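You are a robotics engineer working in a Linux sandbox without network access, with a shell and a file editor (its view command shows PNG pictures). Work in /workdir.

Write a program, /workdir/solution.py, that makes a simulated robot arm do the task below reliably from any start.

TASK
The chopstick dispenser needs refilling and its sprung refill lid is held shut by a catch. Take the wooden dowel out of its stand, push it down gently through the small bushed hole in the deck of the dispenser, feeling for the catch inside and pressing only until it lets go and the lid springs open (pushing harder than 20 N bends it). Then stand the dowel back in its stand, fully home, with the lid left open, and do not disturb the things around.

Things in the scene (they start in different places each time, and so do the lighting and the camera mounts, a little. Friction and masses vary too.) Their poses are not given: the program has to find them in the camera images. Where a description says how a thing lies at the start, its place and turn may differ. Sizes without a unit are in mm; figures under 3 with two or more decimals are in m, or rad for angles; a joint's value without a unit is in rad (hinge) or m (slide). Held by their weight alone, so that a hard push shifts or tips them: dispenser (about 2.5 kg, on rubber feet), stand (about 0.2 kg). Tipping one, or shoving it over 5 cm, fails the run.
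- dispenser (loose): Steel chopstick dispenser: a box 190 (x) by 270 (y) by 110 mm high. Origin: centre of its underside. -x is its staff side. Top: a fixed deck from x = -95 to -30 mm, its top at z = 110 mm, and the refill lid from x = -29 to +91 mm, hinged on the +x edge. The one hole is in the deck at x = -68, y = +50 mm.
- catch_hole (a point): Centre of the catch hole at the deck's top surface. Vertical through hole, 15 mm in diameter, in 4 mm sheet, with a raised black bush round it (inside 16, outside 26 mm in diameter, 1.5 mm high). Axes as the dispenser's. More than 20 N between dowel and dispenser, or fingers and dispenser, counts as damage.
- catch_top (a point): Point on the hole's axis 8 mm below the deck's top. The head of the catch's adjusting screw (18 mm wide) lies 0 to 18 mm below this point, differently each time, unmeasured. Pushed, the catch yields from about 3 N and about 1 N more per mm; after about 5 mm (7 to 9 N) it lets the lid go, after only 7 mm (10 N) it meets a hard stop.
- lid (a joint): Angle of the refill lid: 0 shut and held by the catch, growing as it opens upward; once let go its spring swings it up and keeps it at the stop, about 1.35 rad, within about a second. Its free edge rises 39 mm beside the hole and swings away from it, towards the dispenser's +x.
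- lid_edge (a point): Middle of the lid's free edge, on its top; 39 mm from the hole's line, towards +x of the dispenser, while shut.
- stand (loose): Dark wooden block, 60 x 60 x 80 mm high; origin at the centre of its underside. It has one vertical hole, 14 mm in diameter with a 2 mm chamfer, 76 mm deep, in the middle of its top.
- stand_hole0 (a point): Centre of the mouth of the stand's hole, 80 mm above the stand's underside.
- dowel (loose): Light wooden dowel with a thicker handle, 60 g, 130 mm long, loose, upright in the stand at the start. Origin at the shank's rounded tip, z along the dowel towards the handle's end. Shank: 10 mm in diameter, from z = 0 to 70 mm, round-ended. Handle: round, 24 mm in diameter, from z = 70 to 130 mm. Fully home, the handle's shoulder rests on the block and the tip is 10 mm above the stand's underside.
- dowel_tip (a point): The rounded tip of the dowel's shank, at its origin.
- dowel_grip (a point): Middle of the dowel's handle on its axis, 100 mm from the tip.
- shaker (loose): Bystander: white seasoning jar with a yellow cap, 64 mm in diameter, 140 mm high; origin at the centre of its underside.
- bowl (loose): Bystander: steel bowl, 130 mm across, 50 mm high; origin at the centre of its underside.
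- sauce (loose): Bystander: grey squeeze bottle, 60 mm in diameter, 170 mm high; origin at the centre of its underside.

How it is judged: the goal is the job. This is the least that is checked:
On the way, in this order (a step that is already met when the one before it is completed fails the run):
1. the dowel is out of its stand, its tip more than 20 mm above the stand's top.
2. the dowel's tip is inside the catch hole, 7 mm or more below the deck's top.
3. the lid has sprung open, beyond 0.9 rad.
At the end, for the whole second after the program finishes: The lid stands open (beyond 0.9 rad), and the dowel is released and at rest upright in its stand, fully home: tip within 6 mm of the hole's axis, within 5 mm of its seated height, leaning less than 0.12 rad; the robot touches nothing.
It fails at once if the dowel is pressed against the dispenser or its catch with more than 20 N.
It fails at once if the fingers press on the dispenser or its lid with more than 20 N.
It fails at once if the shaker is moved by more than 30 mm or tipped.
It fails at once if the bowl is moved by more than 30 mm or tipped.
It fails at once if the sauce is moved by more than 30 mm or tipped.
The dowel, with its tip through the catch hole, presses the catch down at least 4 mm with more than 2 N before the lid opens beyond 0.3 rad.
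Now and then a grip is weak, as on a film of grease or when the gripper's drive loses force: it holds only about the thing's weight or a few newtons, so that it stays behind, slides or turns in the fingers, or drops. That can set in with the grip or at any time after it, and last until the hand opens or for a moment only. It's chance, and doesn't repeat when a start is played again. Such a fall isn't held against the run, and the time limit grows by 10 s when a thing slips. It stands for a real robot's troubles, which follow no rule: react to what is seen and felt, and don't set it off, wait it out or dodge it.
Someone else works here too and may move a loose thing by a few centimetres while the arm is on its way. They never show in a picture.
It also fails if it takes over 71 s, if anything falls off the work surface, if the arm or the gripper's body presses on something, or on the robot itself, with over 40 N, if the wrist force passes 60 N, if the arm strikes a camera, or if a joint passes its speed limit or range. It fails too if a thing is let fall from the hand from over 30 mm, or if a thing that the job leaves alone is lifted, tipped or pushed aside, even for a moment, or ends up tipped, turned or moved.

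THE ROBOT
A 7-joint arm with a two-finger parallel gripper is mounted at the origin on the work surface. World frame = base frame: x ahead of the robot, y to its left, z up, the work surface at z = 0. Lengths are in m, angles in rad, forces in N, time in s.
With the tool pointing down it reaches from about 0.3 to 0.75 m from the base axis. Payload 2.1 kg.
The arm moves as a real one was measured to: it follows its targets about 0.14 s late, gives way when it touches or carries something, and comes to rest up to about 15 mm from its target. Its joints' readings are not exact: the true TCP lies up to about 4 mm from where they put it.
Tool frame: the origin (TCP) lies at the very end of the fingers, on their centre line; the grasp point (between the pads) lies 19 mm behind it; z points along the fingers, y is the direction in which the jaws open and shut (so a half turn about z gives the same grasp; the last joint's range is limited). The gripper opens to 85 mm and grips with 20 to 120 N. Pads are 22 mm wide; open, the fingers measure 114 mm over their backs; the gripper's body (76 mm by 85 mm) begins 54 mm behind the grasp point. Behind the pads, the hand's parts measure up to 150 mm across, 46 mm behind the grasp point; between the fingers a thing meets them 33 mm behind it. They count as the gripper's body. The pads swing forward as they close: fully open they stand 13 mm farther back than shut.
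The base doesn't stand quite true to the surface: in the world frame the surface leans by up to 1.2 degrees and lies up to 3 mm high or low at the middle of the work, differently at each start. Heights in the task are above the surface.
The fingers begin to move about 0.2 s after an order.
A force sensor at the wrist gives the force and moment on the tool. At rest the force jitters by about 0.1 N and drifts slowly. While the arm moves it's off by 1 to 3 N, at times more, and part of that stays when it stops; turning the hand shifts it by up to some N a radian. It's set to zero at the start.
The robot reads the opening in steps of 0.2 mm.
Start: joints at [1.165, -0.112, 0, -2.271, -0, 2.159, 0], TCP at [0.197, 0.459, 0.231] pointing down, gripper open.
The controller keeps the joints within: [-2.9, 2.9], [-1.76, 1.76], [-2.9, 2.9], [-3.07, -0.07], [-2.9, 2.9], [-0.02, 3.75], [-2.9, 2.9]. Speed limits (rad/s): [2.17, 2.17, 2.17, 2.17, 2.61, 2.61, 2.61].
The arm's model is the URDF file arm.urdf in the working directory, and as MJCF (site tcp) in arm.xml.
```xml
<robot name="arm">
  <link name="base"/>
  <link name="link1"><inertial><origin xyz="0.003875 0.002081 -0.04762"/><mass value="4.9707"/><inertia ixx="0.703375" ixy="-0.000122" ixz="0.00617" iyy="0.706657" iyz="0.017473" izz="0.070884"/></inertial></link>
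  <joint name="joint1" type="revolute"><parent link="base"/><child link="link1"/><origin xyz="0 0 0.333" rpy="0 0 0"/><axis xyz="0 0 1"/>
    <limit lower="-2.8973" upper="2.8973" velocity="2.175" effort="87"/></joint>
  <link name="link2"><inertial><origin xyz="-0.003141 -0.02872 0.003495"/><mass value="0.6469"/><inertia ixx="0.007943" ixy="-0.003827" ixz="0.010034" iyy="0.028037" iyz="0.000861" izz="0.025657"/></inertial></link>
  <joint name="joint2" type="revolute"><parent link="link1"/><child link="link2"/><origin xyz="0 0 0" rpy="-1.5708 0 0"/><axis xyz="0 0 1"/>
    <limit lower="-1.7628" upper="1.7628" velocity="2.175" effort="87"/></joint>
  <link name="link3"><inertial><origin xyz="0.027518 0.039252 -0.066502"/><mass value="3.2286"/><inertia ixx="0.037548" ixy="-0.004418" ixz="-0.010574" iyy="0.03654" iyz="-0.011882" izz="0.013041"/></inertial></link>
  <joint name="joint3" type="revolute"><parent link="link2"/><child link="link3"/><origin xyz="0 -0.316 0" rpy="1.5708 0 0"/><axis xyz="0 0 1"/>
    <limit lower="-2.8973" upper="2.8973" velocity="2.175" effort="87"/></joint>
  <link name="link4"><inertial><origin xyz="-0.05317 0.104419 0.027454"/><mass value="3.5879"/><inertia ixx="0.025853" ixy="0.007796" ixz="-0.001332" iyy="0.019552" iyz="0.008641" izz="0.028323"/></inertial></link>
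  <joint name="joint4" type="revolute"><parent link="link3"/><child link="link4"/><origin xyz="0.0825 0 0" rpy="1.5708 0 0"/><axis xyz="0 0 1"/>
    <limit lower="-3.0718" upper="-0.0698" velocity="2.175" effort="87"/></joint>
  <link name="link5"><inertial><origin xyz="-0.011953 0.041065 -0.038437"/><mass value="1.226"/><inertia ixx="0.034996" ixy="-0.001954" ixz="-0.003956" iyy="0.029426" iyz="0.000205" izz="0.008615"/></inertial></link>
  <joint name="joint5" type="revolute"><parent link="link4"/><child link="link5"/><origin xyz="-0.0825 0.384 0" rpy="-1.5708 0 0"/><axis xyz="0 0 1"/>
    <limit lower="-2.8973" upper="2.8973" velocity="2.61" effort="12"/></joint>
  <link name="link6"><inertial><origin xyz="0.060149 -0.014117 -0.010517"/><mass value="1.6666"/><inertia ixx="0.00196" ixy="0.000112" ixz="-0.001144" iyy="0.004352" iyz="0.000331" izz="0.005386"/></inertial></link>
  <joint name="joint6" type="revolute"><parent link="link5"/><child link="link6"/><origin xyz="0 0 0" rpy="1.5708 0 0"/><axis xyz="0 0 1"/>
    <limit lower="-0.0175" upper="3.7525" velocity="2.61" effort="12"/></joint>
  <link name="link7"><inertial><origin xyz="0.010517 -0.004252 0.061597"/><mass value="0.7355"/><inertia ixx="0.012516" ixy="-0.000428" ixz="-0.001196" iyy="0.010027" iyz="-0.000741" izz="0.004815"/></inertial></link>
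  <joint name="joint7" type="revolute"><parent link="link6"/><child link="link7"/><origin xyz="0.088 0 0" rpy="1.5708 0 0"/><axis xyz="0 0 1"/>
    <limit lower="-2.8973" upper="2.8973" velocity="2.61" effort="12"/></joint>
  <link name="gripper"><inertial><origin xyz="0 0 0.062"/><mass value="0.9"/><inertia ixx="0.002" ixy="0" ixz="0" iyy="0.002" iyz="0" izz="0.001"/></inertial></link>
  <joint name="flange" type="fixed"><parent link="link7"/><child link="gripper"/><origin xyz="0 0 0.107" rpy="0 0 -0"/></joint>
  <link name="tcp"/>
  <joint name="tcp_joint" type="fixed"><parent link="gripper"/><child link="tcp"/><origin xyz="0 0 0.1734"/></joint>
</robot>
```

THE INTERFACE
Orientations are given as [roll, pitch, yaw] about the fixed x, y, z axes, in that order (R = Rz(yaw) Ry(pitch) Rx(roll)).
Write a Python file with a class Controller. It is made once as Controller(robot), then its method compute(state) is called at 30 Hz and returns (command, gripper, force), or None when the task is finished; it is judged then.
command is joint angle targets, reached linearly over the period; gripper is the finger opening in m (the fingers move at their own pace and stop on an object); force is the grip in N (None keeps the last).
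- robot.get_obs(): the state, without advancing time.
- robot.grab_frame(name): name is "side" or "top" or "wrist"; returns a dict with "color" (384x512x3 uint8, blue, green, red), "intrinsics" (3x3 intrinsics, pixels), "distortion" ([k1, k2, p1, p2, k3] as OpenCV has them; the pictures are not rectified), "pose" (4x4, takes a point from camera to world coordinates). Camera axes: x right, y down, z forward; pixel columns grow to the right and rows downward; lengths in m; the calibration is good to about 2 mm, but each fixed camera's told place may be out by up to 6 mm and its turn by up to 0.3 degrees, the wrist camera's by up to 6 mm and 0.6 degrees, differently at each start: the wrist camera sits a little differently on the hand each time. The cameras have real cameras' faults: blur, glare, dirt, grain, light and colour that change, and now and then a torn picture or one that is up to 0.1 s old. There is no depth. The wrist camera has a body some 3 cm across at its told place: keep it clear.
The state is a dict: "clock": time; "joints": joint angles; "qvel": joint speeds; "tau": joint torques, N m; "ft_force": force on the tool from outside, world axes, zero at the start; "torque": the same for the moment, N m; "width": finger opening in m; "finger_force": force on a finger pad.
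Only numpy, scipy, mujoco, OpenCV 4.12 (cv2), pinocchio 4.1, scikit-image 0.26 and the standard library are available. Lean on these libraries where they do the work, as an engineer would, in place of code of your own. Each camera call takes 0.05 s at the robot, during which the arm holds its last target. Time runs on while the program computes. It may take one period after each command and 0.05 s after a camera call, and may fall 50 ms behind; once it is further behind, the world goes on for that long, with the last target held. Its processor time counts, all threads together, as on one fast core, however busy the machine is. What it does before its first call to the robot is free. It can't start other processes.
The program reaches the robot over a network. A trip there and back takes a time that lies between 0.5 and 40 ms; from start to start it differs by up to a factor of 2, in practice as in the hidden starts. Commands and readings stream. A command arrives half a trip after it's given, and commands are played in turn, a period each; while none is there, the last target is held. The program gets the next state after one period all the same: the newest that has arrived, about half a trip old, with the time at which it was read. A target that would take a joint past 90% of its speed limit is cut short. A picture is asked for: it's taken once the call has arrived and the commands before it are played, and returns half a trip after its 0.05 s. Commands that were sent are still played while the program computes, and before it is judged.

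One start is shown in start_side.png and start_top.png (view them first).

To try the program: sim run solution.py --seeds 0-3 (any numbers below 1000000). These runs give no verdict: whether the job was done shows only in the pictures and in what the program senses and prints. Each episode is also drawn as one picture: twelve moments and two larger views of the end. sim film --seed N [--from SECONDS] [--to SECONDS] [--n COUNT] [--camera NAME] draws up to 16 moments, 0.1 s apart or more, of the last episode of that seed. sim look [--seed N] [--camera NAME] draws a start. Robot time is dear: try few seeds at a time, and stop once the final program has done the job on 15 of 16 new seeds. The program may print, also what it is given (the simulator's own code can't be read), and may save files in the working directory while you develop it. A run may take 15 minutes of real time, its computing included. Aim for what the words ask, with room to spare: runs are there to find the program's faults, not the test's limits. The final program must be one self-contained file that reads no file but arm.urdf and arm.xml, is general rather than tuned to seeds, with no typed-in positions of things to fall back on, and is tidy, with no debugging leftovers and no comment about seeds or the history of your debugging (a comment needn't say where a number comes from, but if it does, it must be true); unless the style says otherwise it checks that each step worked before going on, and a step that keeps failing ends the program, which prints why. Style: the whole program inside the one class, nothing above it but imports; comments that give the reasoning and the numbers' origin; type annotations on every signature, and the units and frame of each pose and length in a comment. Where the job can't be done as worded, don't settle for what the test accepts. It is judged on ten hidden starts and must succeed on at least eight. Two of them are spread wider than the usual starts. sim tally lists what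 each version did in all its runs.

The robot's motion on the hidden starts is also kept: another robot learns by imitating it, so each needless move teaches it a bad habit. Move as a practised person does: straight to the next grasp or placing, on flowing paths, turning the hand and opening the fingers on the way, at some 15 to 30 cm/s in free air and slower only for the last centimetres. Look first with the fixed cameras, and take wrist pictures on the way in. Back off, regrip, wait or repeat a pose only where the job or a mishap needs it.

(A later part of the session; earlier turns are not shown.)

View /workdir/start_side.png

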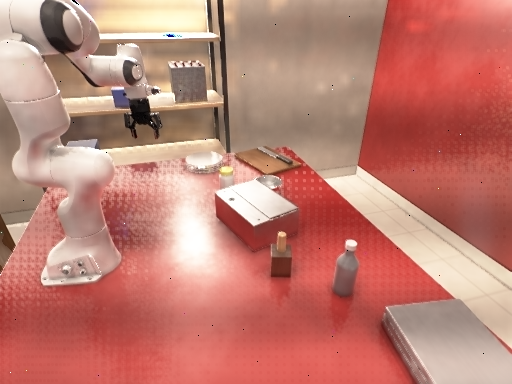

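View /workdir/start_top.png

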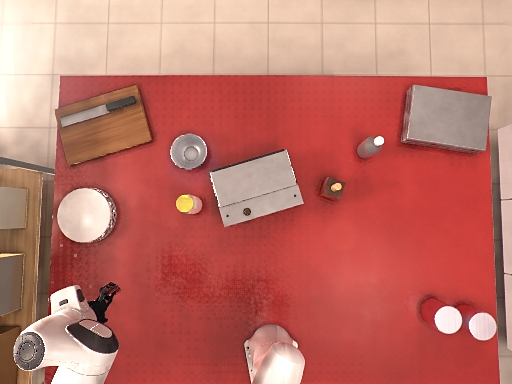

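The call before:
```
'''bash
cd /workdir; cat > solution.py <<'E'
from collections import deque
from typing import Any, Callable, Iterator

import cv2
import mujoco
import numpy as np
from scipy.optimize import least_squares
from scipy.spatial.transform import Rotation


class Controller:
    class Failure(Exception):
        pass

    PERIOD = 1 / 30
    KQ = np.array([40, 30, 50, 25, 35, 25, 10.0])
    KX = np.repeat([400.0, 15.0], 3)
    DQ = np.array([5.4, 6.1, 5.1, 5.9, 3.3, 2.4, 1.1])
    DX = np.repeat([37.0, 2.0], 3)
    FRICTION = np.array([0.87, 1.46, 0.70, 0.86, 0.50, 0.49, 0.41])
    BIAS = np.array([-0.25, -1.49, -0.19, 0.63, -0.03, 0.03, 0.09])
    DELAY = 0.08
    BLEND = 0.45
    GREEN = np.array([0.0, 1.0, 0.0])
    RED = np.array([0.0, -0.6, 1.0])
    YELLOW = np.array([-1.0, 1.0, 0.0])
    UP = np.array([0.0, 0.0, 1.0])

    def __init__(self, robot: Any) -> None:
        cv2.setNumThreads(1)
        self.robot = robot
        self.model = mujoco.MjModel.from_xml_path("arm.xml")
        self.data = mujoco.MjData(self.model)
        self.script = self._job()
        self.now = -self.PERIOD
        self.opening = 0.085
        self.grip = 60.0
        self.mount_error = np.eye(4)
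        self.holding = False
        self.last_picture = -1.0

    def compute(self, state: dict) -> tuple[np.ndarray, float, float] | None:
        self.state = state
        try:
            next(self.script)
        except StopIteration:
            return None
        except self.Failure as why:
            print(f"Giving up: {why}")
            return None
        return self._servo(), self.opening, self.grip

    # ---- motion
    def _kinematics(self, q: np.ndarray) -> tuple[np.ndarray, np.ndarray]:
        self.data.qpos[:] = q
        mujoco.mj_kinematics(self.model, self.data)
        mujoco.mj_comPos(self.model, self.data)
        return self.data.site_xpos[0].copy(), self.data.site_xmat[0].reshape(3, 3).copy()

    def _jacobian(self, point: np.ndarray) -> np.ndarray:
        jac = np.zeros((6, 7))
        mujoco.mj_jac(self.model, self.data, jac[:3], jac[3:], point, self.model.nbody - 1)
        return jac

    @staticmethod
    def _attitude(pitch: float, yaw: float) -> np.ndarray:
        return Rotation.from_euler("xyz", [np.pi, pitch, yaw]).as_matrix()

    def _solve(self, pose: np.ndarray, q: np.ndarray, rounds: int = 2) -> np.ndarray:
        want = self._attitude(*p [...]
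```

View /workdir/m.png

```text
seed 0: ran (21.54 s, 0.17 s of it while the program computed)
  peaks (forces smoothed over 0.04 s; joint_speed as a share of its limit): {'wrist_N': 11.29, 'joint_speed': 0.4}
  printed:
    d/r1799214664997629834.pkl
seed 0 drawn, picture: /workdir/pics/film_18_0.png
1 run
0.06 top  0ms
0.12 wrist [182.3 394.1 374.1] _calibrate [-2.7 -3.2  1.6  1.2  4.   3.3] [1.] 16ms
3.42 wrist [ 429.4 -293.8  225.6] _see_full_stand [ 445.4 -375.1   77.1  183.8] [0.64 0.83] 8ms
3.68 wrist [ 446.5 -355.9  224.1] _see_full_stand [ 444.6 -375.7   77.8  209.5] [0.68 1.  ] 7ms
3.94 wrist [ 443.9 -375.5  199.4] _see_full_stand [ 445.5 -377.5   74.9  182. ] [0.95 0.92] 7ms
4.21 wrist [ 443.7 -374.6  159.3] _see_full_stand [ 445.3 -377.4   75.4  185.8] [0.95 0.83] 7ms
6.01 wrist [ 445.8 -377.4   88.7] 0ms
6.34 wrist [ 445.1 -377.1  102.5] 0ms
6.67 wrist [ 444.8 -376.9  164.7] 0ms
7.01 wrist [ 445.5 -377.4  214.5] 0ms
8.54 wrist [540.5 -61.8 270.8] _see_hole [ 557.3   -2.7  114.6 -335.5] [0.95 1.  ] 8ms
8.81 wrist [558.   -6.7 264.9] _see_hole [ 558.2   -3.1  110.8 -337.1] [1. 1.] 10ms
9.07 wrist [558.4  -3.3 228.5] _see_hole [ 558.5   -2.7  109.8 -336.7] [0.85 1.  ] 8ms
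9.44 wrist [558.3  -3.3 207.2] 0ms
9.83 wrist [558.6  -2.8 207.4] 0ms
10.20 wrist [558.2  -2.8 202.3] 0ms
10.57 wrist [558.6  -2.8 196.7] 0ms
10.96 wrist [558.3  -2.8 191.8] 0ms
11.32 wrist [558.5  -2.8 187.4] 0ms
11.69 wrist [558.5  -2.8 182.8] 0ms
12.09 wrist [558.5  -2.8 177.8] 0ms
12.46 wrist [558.7  -2.8 173.8] 0ms
12.82 wrist [558.4  -2.8 170.6] 0ms
13.16 wrist [558.7  -2.8 166.2] 0ms
13.46 wrist [559.2  -2.8 171.7] 0ms
13.72 wrist [558.1  -2.8 190.6] 0ms
13.99 wrist [560.3  -2.8 222.1] 0ms
15.52 wrist [ 466.  -309.3  270.5] _see_empty_stand [ 445.1 -376.9   73.4  186. ] [1.] 7ms
15.78 wrist [ 449.4 -367.3  265.1] _see_empty_stand [ 445.3 -376.9   74.1  185.1] [1.] 8ms
16.05 wrist [ 446.9 -376.4  230.1] _see_empty_stand [ 445.9 -377.7   72.5  182.6] [0.92] 7ms
16.31 wrist [ 446.1 -375.8  190.3] _see_empty_stand [ 445.9 -377.5   72.9  184.1] [0.88] 7ms
16.38 wrist [ 446.2 -376.1  182.3] 0ms
20.11 wrist [ 445.4 -377.   164.6] 0ms
20.18 side  0ms
20.23 top  0ms
0.28 [197.2 459.1 231. ] [-0.  0.  0.] [ 0.  -0.1  0.1] w85.5 f0 _home_in
0.38 [197.2 459.  231. ] [-0.5  1.2 -0. ] [-0.4 -0.1  0.1] w85.5 f0 _home_in
0.48 [198.  456.9 231. ] [-2.3  8.   0. ] [-0.4  1.4  0.2] w85.5 f0 _home_in
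0.58 [201.9 445.9 230.8] [-4.5 16.6  0. ] [-2.3  2.3 -0.7] w75.4 f0 _home_in
0.68 [209.6 422.7 230.8] [-4.8 19.4  0.2] [-1.7  1.6  0.3] w61.5 f0 _home_in
0.78 [218.8 393.8 231.2] [-3.8 17.2  0.8] [-0.6 -0.6  0.3] w54.9 f0 _home_in
0.88 [226.9 366.3 231.9] [-3.8 16.5  1.6] [ 0.1 -1.2 -0.6] w54.9 f0 _home_in
0.98 [234.4 340.8 232. ] [-4.6 17.8  1.9] [ 0.1 -1.1 -1. ] w54.9 f0 _home_in
1.08 [241.7 315.4 231.4] [-5.5 19.2  1.6] [1.1 1.  0.7] w54.9 f0 _home_in
1.18 [249.4 289.6 230.8] [-6.  20.1  1.2] [ 2.  -1.   0.2] w54.9 f0 _home_in
1.28 [257.7 263.3 230.4] [-5.9 20.6  1. ] [ 0.6 -0.4  0.4] w54.9 f0 _home_in
1.38 [266.1 236.7 230.3] [-5.7 20.8  1. ] [2.8 0.8 0.3] w54.9 f0 _home_in
1.48 [274.5 210.  230.2] [-5.5 20.9  1.1] [ 2.9 -0.3  0.8] w54.9 f0 _home_in
1.58 [282.8 183.2 229.9] [-5.5 20.8  1. ] [ 2.3 -0.2  0.6] w54.9 f0 _home_in
1.68 [291.  156.4 229.5] [-5.5 20.8  0.8] [ 2.5 -1.4 -0.3] w54.9 f0 _home_in
1.78 [299.2 129.6 229. ] [-5.5 20.8  0.5] [ 1.2 -0.8 -0.6] w54.9 f0 _home_in
1.88 [307.4 102.9 228.6] [-5.5 20.8  0.3] [ 3.7 -1.9 -0.4] w54.9 f0 _home_in
1.98 [315.1  76.  228.5] [-6.  20.7  0.4] [ 3.3 -2.5  0.3] w54.9 f0 _home_in
2.08 [322.2  49.1 228.4] [-7.1 20.5  0.6] [ 3.2 -2.2 -0.1] w54.9 f0 _home_in
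2.18 [330.   22.5 228.5] [-7.5 20.7  0.8] [ 2.4 -2.1 -0.6] w54.9 f0 _home_in
2.28 [338.4  -3.9 228.5] [-7.3 21.1  1. ] [ 4.7 -1.4  0.6] w54.9 f0 _home_in
2.38 [347.2 -30.4 228.4] [-6.8 21.3  1.1] [ 3.3 -3.7 -0.7] w54.9 f0 _home_in
2.48 [356.1 -57.  228.1] [-6.1 21.5  1. ] [ 3.6 -3.3 -0.2] w54.9 f0 _home_in
2.58 [364.9 -83.7 227.7] [-5.5 21.6  0.8] [ 3.7 -3.5  0.4] w54.9 f0 _home_in
2.68 [ 373.5 -110.4  227.1] [-5.1 21.7  0.4] [ 4.3 -3.3 -0.9] w54.9 f0 _home_in
2.78 [ 381.8 -137.1  226.6] [-4.9 21.7  0.1] [ 6.  -3.7 -1.7] w54.9 f0 _home_in
2.88 [ 390.  -163.9  226.4] [-4.9 21.7  0.1] [ 4.7 -5.4  0.3] w54.9 f0 _home_in
2.98 [ 398.1 -190.7  226.3] [-5.1 21.6  0.2] [ 4.7 -5.7  0.6] w54.9 f0 _home_in
3.08 [ 406.2 -217.6  226.3] [-5.2 21.5  0.3] [ 5.5 -3.   1. ] w54.9 f0 _home_in
3.18 [ 414.6 -244.8  226.2] [-5.  21.1  0.5] [ 4.6 -5.5 -0.5] w54.9 f0 _home_in
3.28 [ 422.8 -271.7  225.9] [-5.  21.   0.4] [ 5.5 -5.8 -0.2] w54.9 f0 _home_in
3.45 [ 435.8 -315.1  225.1] [-5.1 21.5 -0.1] [ 4.7 -7.3  1.6] w54.9 f0 _home_in
3.55 [ 442.5 -337.4  224. ] [-2.9 20.9 -0.3] [ 5.9 -6.8 -1.5] w54.9 f0 _home_in
3.72 [ 446.7 -369.3  221.4] [1.  4.8 8.9] [ 4.6 -8.3  0.4] w54.9 f0 _home_in
3.82 [ 444.7 -375.8  213.1] [-0.6 -0.6 14.4] [ 5.6 -7.7  1.7] w54.9 f0 _home_in
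3.98 [ 443.1 -374.3  185.6] [-1.9  1.2 10.3] [ 4.3 -6.4 -1. ] w54.9 f0 _home_in
4.08 [ 442.9 -373.9  169.8] [-2.2  2.3  7. ] [ 5.  -6.8  0.2] w54.9 f0 _home_in
4.24 [ 444.7 -375.4  152.9] [-0.8  2.  -0.7] [ 5.1 -6.7 -0.5] w54.9 f0 _home_in
4.34 [ 445.2 -375.9  150.8] [-0.2  1.6 -2.1] [ 4.1 -6.  -0.5] w54.9 f0 _move
4.44 [ 446.3 -376.7  152. ] [0.9 0.7 1.4] [ 5.1 -6.6  0.9] w54.9 f0 _move
4.54 [ 446.  -376.6  150.4] [0.7 0.8 7. ] [ 5.  -5.9  0.9] w54.9 f0 _move
4.64 [ 445.8 -376.6  143.4] [ 0.5  0.8 11. ] [ 5.4 -6.1  0.9] w54.9 f0 _move
4.74 [ 445.6 -376.7  131.2] [ 0.3  0.7 10.8] [ 4.9 -6.9  0.7] w54.9 f0 _move
4.84 [ 445.4 -376.7  117.7] [0.1 0.7 9.3] [ 4.6 -6.6 -0.1] w54.9 f0 _wait
4.94 [ 445.5 -376.8  104.9] [0.2 0.6 7.3] [ 5.5 -6.2  0.4] w54.9 f0 _wait
5.04 [ 445.8 -377.    94.3] [0.4 0.4 3.6] [ 4.6 -6.7 -1.1] w54.9 f0 _wait
5.14 [ 445.9 -377.2   88.8] [0.6 0.2 0.3] [ 4.1 -6.6 -1.7] w54.9 f0 _wait
5.24 [ 446.1 -377.4   88.4] [ 0.8 -0.   0. ] [ 4.6 -6.5  0.2] w54.9 f0 _wait
5.34 [ 446.1 -377.5   88.5] [ 0.8 -0.1  0.1] [ 4.7 -6.3  0.1] w44.3 f0 _wait
5.44 [ 446.1 -377.5   88.5] [ 0.8 -0.1  0.1] [ 4.6 -6.3  0.1] w29.2 f0 _wait
5.54 [ 446.3 -377.6   89.1] [ 0.9 -0.3  0.7] [ 4.6 -6.1 -0.4] w22.7 f59 _wait
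5.64 [ 445.8 -377.3   88.7] [0.5 0.  0.3] [ 4.5 -6.3  1.7] w22.7 f59 _wait
5.74 [ 445.8 -377.4   88.7] [0.5 0.  0.3] [ 4.9 -6.3  1.1] w22.7 f59 _wait
5.84 [ 445.8 -377.4   88.7] [0.5 0.  0.3] [ 5.  -6.3  1.2] w22.7 f59 _wait
6.01 [ 445.8 -377.4   88.7] [0.5 0.  0. ] [ 4.8 -6.2  1.2] w22.7 f59 
6.11 [ 445.9 -377.4   88.9] [ 0.6 -0.  -3.9] [ 4.5 -6.  -1.5] w22.7 f59 
6.21 [ 445.7 -377.4   92.6] [  0.4  -0.  -12.3] [ 4.3 -6.7 -2.4] w22.7 f59 
6.38 [ 444.8 -376.9  118.3] [ -0.5   0.5 -17.7] [ 5.2 -6.7 -1. ] w22.7 f59 
6.47 [ 444.6 -376.7  139. ] [ -0.7   0.7 -13.3] [ 3.9 -6.3 -0.1] w22.7 f59 
6.58 [ 444.7 -376.8  157.2] [-0.6  0.6 -9.6] [ 3.9 -6.8 -0.1] w22.7 f59 
6.74 [ 445.1 -377.1  180.4] [ -0.3   0.3 -14.8] [ 4.9 -6.6 -1.2] w22.7 f59 
6.84 [ 444.8 -376.8  195.5] [ -0.6   0.6 -15.1] [ 5.3 -6.8 -0.2] w22.7 f59 
7.01 [ 445.7 -377.6  222.6] [  0.4  -0.2 -14.3] [ 4.6 -6.5 -0.1] w22.7 f59 
7.11 [ 445.8 -377.7  238.1] [  0.4  -0.8 -15.6] [ 4.5 -5.6 -1.5] w22.7 f59 _home_in
7.21 [ 445.2 -377.   255.8] [-1.9 -5.6 -8.9] [ 4.3 -6.8  0.7] w22.7 f59 _home_in
7.31 [ 446.3 -372.   268.2] [ -5.7 -16.7  -0.9] [ 4.  -8.6  0.9] w22.7 f59 _home_in
7.41 [ 451.7 -354.   272.2] [ -7.9 -23.5   2.2] [ 3.2 -7.4  0.5] w22.7 f59 _home_in
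7.51 [ 460.5 -325.1  271.3] [ -7.2 -21.4   1.3] [ 4.2 -6.2 -1. ] w22.7 f59 _home_in
7.61 [ 470.1 -295.   269.8] [ -5.8 -18.1  -0.2] [ 4.8 -5.8 -1.9] w22.7 f59 _home_in
7.71 [ 478.5 -267.9  269.2] [ -5.5 -17.7  -0.8] [ 4.5 -4.8 -1. ] w22.7 f59 _home_in
7.81 [ 486.2 -242.9  269.3] [ -6.1 -19.5  -0.7] [ 5.4 -5.4 -1.3] w22.7 f59 _home_in
7.91 [ 493.9 -218.3  269.7] [ -6.6 -21.7  -0.3] [ 4.2 -4.7  0.5] w22.7 f59 _home_in
8.01 [ 502.  -192.6  270.2] [ -6.6 -22.8   0.2] [ 4.1 -7.4 -1.2] w22.7 f59 _home_in
8.11 [ 510.4 -165.6  270.4] [ -6.4 -22.6   0.4] [ 4.3 -6.6  0.3] w22.7 f59 _home_in
8.21 [ 518.5 -138.1  270.4] [ -6.4 -21.9   0.4] [ 3.1 -5.2 -0.2] w22.7 f59 _home_in
8.31 [ 525.8 -110.6  270.4] [ -7.2 -21.1   0.4] [ 4.7 -6.9 -1.1] w22.7 f59 _home_in
8.41 [533.5 -83.7 270.6] [ -7.7 -21.1   0.6] [ 4.6 -6.7 -0.2] w22.7 f59 _home_in
8.57 [547.4 -40.9 270.6] [ -6.7 -20.7   1.4] [ 5.5 -4.9 -1.7] w22.7 f59 _home_in
8.68 [554.3 -20.  269.4] [ -4.5 -15.9   5.1] [ 5.7 -6.3 -0.6] w22.7 f59 _home_in
8.84 [559.3  -0.8 256.3] [-0.2 -1.1 12.4] [ 4.6 -4.6 -1.4] w22.7 f59 _home_in
8.94 [559.2  -1.1 242.8] [ 0.5 -0.  13.6] [ 3.9 -6.8 -0.3] w22.7 f59 _home_in
9.11 [557.4  -4.1 215.8] [-0.8 -1.3  4. ] [ 3.9 -6.8 -2.1] w22.7 f59 _wait
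9.21 [557.1  -4.2 207.4] [-1.2 -1.2 -1.3] [ 4.3 -7.  -2.8] w22.7 f59 _wait
9.31 [557.8  -3.9 206.9] [-0.5 -1.1 -1.2] [ 4.9 -6.6 -0.8] w22.7 f59 _wait
9.47 [558.4  -2.9 207.4] [-0.  -0.2 -0.2] [ 4.7 -6.3 -0.6] w22.7 f59 
9.57 [558.4  -2.8 207.4] [-0.  -0.1  0.2] [ 4.8 -6.4 -0.9] w22.7 f59 
9.68 [558.4  -2.8 207.4] [-0.  -0.1  1. ] [ 4.7 -6.4 -0.8] w22.7 f59 
9.83 [558.6  -2.8 207.3] [ 0.2 -0.1  3. ] [ 4.8 -6.4 -0.6] w22.7 f59 
9.93 [558.6  -2.8 206.4] [ 0.1 -0.1  3.5] [ 4.5 -6.2 -0.6] w22.7 f59 
10.03 [558.4  -2.8 204.7] [-0.  -0.1  2.9] [ 4.8 -5.8 -1.1] w22.7 f59 
10.20 [558.2  -2.8 201.2] [-0.3 -0.1  1.5] [ 4.6 -6.  -1. ] w22.7 f59 
10.30 [558.3  -2.8 199.4] [-0.2 -0.1  1.1] [ 4.8 -6.5 -0.6] w22.7 f59 
10.40 [558.5  -2.8 197.9] [ 0.  -0.1  0.7] [ 4.6 -6.1 -0.7] w22.7 f59 
10.57 [558.6  -2.8 196.2] [ 0.2 -0.1  1. ] [ 4.7 -6.4 -0.7] w22.7 f59 
10.67 [558.6  -2.8 195.2] [ 0.1 -0.1  1.4] [ 5.  -6.5 -0.2] w22.7 f59 
10.77 [558.5  -2.8 193.9] [ 0.  -0.1  1.1] [ 4.4 -6.4 -0.4] w22.7 f59 
10.87 [558.3  -2.8 192.5] [-0.1 -0.1  0.9] [ 4.5 -6.5 -0.7] w22.7 f59 
11.03 [558.4  -2.8 190.5] [-0.  -0.1  1.1] [ 4.8 -6.5 -0.6] w22.7 f59 
11.12 [558.5  -2.8 189.2] [ 0.1 -0.1  1. ] [ 4.5 -6.4 -0.8] w22.7 f59 
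11.22 [558.5  -2.8 188. ] [ 0.1 -0.1  1. ] [ 4.7 -6.2 -0.8] w22.7 f59 
11.39 [558.5  -2.8 186.1] [ 0.  -0.1  1.3] [ 4.6 -6.4 -0.7] w22.7 f59 
11.49 [558.5  -2.8 184.8] [ 0.1 -0.1  1.2] [ 4.6 -6.1 -1.3] w22.7 f59 
11.59 [558.5  -2.8 183.4] [ 0.  -0.1  1. ] [ 4.6 -6.1 -0.6] w22.7 f59 
11.76 [558.4  -2.8 181.3] [-0.  -0.1  1.1] [ 4.8 -6.5 -0.5] w22.7 f59 
11.86 [558.5  -2.8 179.9] [-0.  -0.1  0.8] [ 4.5 -6.5 -0.6] w22.7 f59 
11.96 [558.5  -2.8 178.7] [ 0.  -0.1  0.7] [ 5.2 -6.4 -0.9] w22.7 f59 
12.12 [558.5  -2.8 176.8] [ 0.1 -0.1  1.1] [ 5.  -6.4 -0.8] w22.7 f59 
12.22 [558.6  -2.8 175.7] [ 0.1 -0.1  1.2] [ 4.7 -6.3 -0.5] w22.7 f59 
12.32 [558.5  -2.8 174.4] [ 0.1 -0.1  1. ] [ 4.7 -6.  -0.7] w22.7 f59 
12.49 [558.6  -2.8 173.8] [ 0.2 -0.1  2.6] [ 4.1 -6.3  2. ] w22.7 f59 
12.59 [558.5  -2.8 173.3] [ 0.  -0.1  3.3] [ 4.2 -6.1  2.8] w22.7 f59 
12.69 [558.4  -2.8 171.8] [-0.1 -0.1  2.9] [ 4.1 -6.4  3.8] w22.7 f59 
12.86 [558.4  -2.8 169.6] [-0.  -0.1  2.9] [ 4.  -6.2  5.7] w22.7 f59 
12.96 [558.3  -2.8 168.5] [-0.1 -0.1  3. ] [ 5.1 -6.2  2.5] w22.7 f59 
13.06 [558.7  -2.8 166.3] [ 0.3 -0.1  1.9] [ 3.4 -6.6  9.7] w22.7 f60 
13.22 [558.7  -2.8 166.2] [ 0.2 -0.1  1.2] [ 2.8 -6.4 10.1] w22.7 f60 
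13.32 [559.3  -2.8 168. ] [ 0.9 -0.1 -0.5] [ 3.1 -6.7  6.2] w22.7 f59 
13.49 [558.9  -2.8 176.3] [ 0.4 -0.1 -9.1] [ 4.1 -6.1 -0.4] w22.7 f59 
13.59 [558.   -2.8 182.4] [ -0.5  -0.1 -15. ] [ 4.6 -6.3 -2.3] w22.7 f59 
13.76 [559.2  -2.8 199.5] [  0.7  -0.1 -16.4] [ 4.9 -6.5 -0. ] w22.7 f59 
13.86 [559.9  -2.8 210.4] [  1.5  -0.1 -17. ] [ 4.1 -6.1 -1.6] w22.7 f59 
14.03 [560.5  -2.8 233.2] [  2.1  -0.1 -12.7] [ 3.9 -6.7  0.2] w22.7 f59 
14.12 [559.8  -2.8 244.6] [  1.4   0.3 -12.6] [ 4.6 -6.  -0.9] w22.7 f59 _home_in
14.22 [558.8  -3.  256.6] [ 2.1  5.6 -8.5] [ 5.3 -5.1 -0.4] w22.7 f59 _home_in
14.32 [556.7  -8.3 265.1] [ 4.9 16.6 -3.9] [ 5.2 -3.2 -0.1] w22.7 f59 _home_in
14.43 [551.4 -26.6 268.6] [ 7.1 23.  -1.4] [ 5.2 -3.9 -0.5] w22.7 f59 _home_in
14.53 [542.5 -55.6 268.7] [ 6.3 20.8 -1.3] [ 5.4 -5.6  0. ] w22.7 f59 _home_in
14.62 [533.6 -85.6 268.3] [ 5.5 17.6 -1.7] [ 4.3 -7.4 -1. ] w22.7 f59 _home_in
14.72 [ 525.6 -112.6  268.4] [ 5.5 17.4 -1.6] [ 4.6 -7.7 -0.5] w22.7 f59 _home_in
14.82 [ 518.1 -137.5  268.9] [ 6.2 19.3 -1.1] [ 3.4 -5.8 -0.5] w22.7 f59 _home_in
14.93 [ 510.6 -162.4  269.4] [ 6.8 21.2 -0.6] [ 4.8 -7.1 -1.2] w22.7 f59 _home_in
15.03 [ 502.  -188.3  269.6] [ 6.3 22.2 -0.4] [ 4.2 -6.8 -1.7] w22.7 f59 _home_in
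15.12 [ 493.3 -215.1  270.3] [ 5.7 22.1  0.3] [ 4.1 -5.8 -0.8] w22.7 f59 _home_in
15.22 [ 485.2 -242.4  270.9] [ 5.6 21.7  0.9] [ 5.  -5.5 -0.8] w22.7 f59 _home_in
15.32 [ 477.4 -269.4  271.1] [ 5.9 21.4  1.1] [ 3.5 -6.  -1.8] w22.7 f59 _home_in
15.43 [ 469.7 -296.1  270.8] [ 6.4 21.6  0.8] [ 5.7 -6.  -0.3] w22.7 f59 _home_in
15.58 [ 458.3 -336.4  269.8] [ 7.  20.9  1.2] [ 4.9 -7.2 -0.8] w22.7 f59 _home_in
15.68 [ 452.2 -358.6  267.9] [ 5.4 13.7  5.8] [ 5.7 -8.1 -0.3] w22.7 f59 _home_in
15.85 [ 446.1 -376.5  253.7] [ 0.9  0.8 13.7] [ 4.7 -7.   0. ] w22.7 f59 _home_in
15.95 [ 447.2 -376.7  239. ] [ 2.   0.4 14. ] [ 5.4 -5.5 -0.7] w22.7 f59 _home_in
16.12 [ 445.6 -375.3  211.5] [ 0.3  1.8 11.5] [ 5.3 -6.2 -0.4] w22.7 f59 _home_in
16.22 [ 445.8 -375.5  197.5] [ 0.3  1.7 11.8] [ 5.  -6.8 -1. ] w22.7 f59 _home_in
16.44 [ 446.3 -376.5  171.9] [0.4 1.1 2.7] [ 3.9 -6.8 -1.5] w22.7 f59 _move
16.54 [ 447.  -377.3  169. ] [1.  0.2 3.1] [ 4.6 -6.3 -1. ] w22.7 f59 _move
16.64 [ 447.2 -377.7  168.2] [ 1.3 -0.1  6.4] [ 4.9 -6.2 -0.1] w22.7 f59 _move
16.74 [ 446.9 -377.4  164.5] [0.9 0.2 7.2] [ 4.8 -6.  -0.3] w22.7 f59 _move
16.84 [ 446.3 -377.   158.7] [0.3 0.5 6.3] [ 5.2 -6.2 -0.6] w22.7 f59 _move
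16.94 [ 445.9 -376.8  152. ] [0.  0.7 4.7] [ 4.8 -6.7 -1.1] w22.7 f59 _move
17.04 [ 446.  -376.9  145.8] [0.  0.6 3.5] [ 4.8 -6.8 -0.3] w22.7 f59 _move
17.14 [ 446.2 -377.1  140.4] [0.2 0.4 3.1] [ 5.  -5.8 -0.5] w22.7 f59 _move
17.24 [ 446.4 -377.4  135.8] [0.4 0.1 3.4] [ 4.8 -6.6 -0.6] w22.7 f59 _move
17.34 [ 446.4 -377.6  131.3] [ 0.5 -0.   4. ] [ 4.8 -6.5 -1. ] w22.7 f59 _move
17.44 [ 446.4 -377.5  126.8] [ 0.5 -0.   4.5] [ 4.7 -6.6 -1.4] w22.7 f59 _move
17.54 [ 446.3 -377.4  122. ] [0.3 0.1 4.6] [ 4.8 -5.8 -1.3] w22.7 f59 _move
17.64 [ 446.1 -377.4  116.9] [0.2 0.2 4.5] [ 5.2 -5.6 -1.1] w22.7 f59 _move
17.74 [ 446.1 -377.3  111.6] [0.1 0.2 4.3] [ 4.2 -6.4 -0.7] w22.7 f59 _move
17.84 [ 446.  -377.3  106.4] [0.1 0.2 4.1] [ 4.9 -6.  -0.6] w22.7 f59 _move
17.94 [ 446.1 -377.4  101.3] [0.2 0.2 3.9] [ 4.7 -5.8 -0.3] w22.7 f59 _move
18.04 [ 446.2 -377.4   96.3] [0.2 0.1 3.9] [ 4.5 -6.3 -0.5] w22.7 f59 _wait
18.14 [ 446.2 -377.5   91.4] [0.3 0.  3. ] [ 4.  -6.4 -0.9] w22.7 f59 _wait
18.24 [ 446.5 -377.8   88.6] [ 0.6 -0.3  2.3] [ 4.2 -6.6  1.7] w22.7 f59 _wait
18.34 [ 446.7 -377.9   88.7] [ 0.7 -0.4  2.8] [ 4.3 -6.   1.3] w22.7 f59 _wait
18.44 [ 446.7 -377.9   88.7] [ 0.7 -0.4  2.8] [ 4.4 -6.   1.2] w22.7 f59 _wait
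18.54 [ 446.6 -377.9   88.7] [ 0.7 -0.4  2.8] [ 4.4 -6.1  1.7] w22.7 f59 _wait
18.64 [ 446.6 -377.9   88.7] [ 0.7 -0.4  2.7] [ 4.3 -6.1  2.2] w22.7 f59 _wait
18.74 [ 446.6 -377.9   88.6] [ 0.7 -0.4  2.7] [ 4.8 -6.6  0.6] w24.0 f1 _wait
18.84 [ 446.1 -377.5   87. ] [ 0.2 -0.   1.1] [ 4.4 -5.8  0.1] w38.4 f0 _wait
18.94 [ 445.7 -377.2   84.9] [-0.2  0.3 -1. ] [ 5.  -6.2 -0. ] w53.2 f0 _wait
19.04 [ 445.6 -377.1   84.5] [-0.4  0.5 -1.5] [ 4.5 -6.3  0.2] w54.9 f0 _wait
19.14 [ 445.6 -377.1   84.5] [-0.4  0.5 -1.5] [ 4.6 -6.3 -0.1] w54.9 f0 _move
19.24 [ 445.6 -377.1   84.5] [-0.4  0.4 -3.8] [ 4.8 -6.4 -0. ] w54.9 f0 _move
19.34 [ 446.2 -377.6   86.9] [  0.2  -0.  -10.7] [ 4.7 -6.7 -2.1] w54.9 f0 _move
19.44 [ 446.6 -377.9   97.1] [  0.6  -0.4 -17.3] [ 4.4 -5.7 -2. ] w54.9 f0 _move
19.54 [ 446.8 -378.1  116.6] [  0.9  -0.6 -17.5] [ 4.5 -6.7 -0.2] w54.9 f0 _wait
19.64 [ 447.  -378.3  139.3] [  1.   -0.7 -12.6] [ 4.8 -5.5  0.4] w54.9 f0 _wait
19.74 [ 446.8 -378.1  158.1] [ 0.9 -0.6 -4.6] [ 4.  -6.4  1.8] w54.9 f0 _wait
19.84 [ 446.3 -377.7  166.7] [ 0.4 -0.2  1. ] [ 4.3 -6.7  1.2] w54.9 f0 _wait
19.94 [ 445.9 -377.4  166.6] [-0.   0.2  0.7] [ 4.6 -6.4  0.3] w54.9 f0 _wait
```

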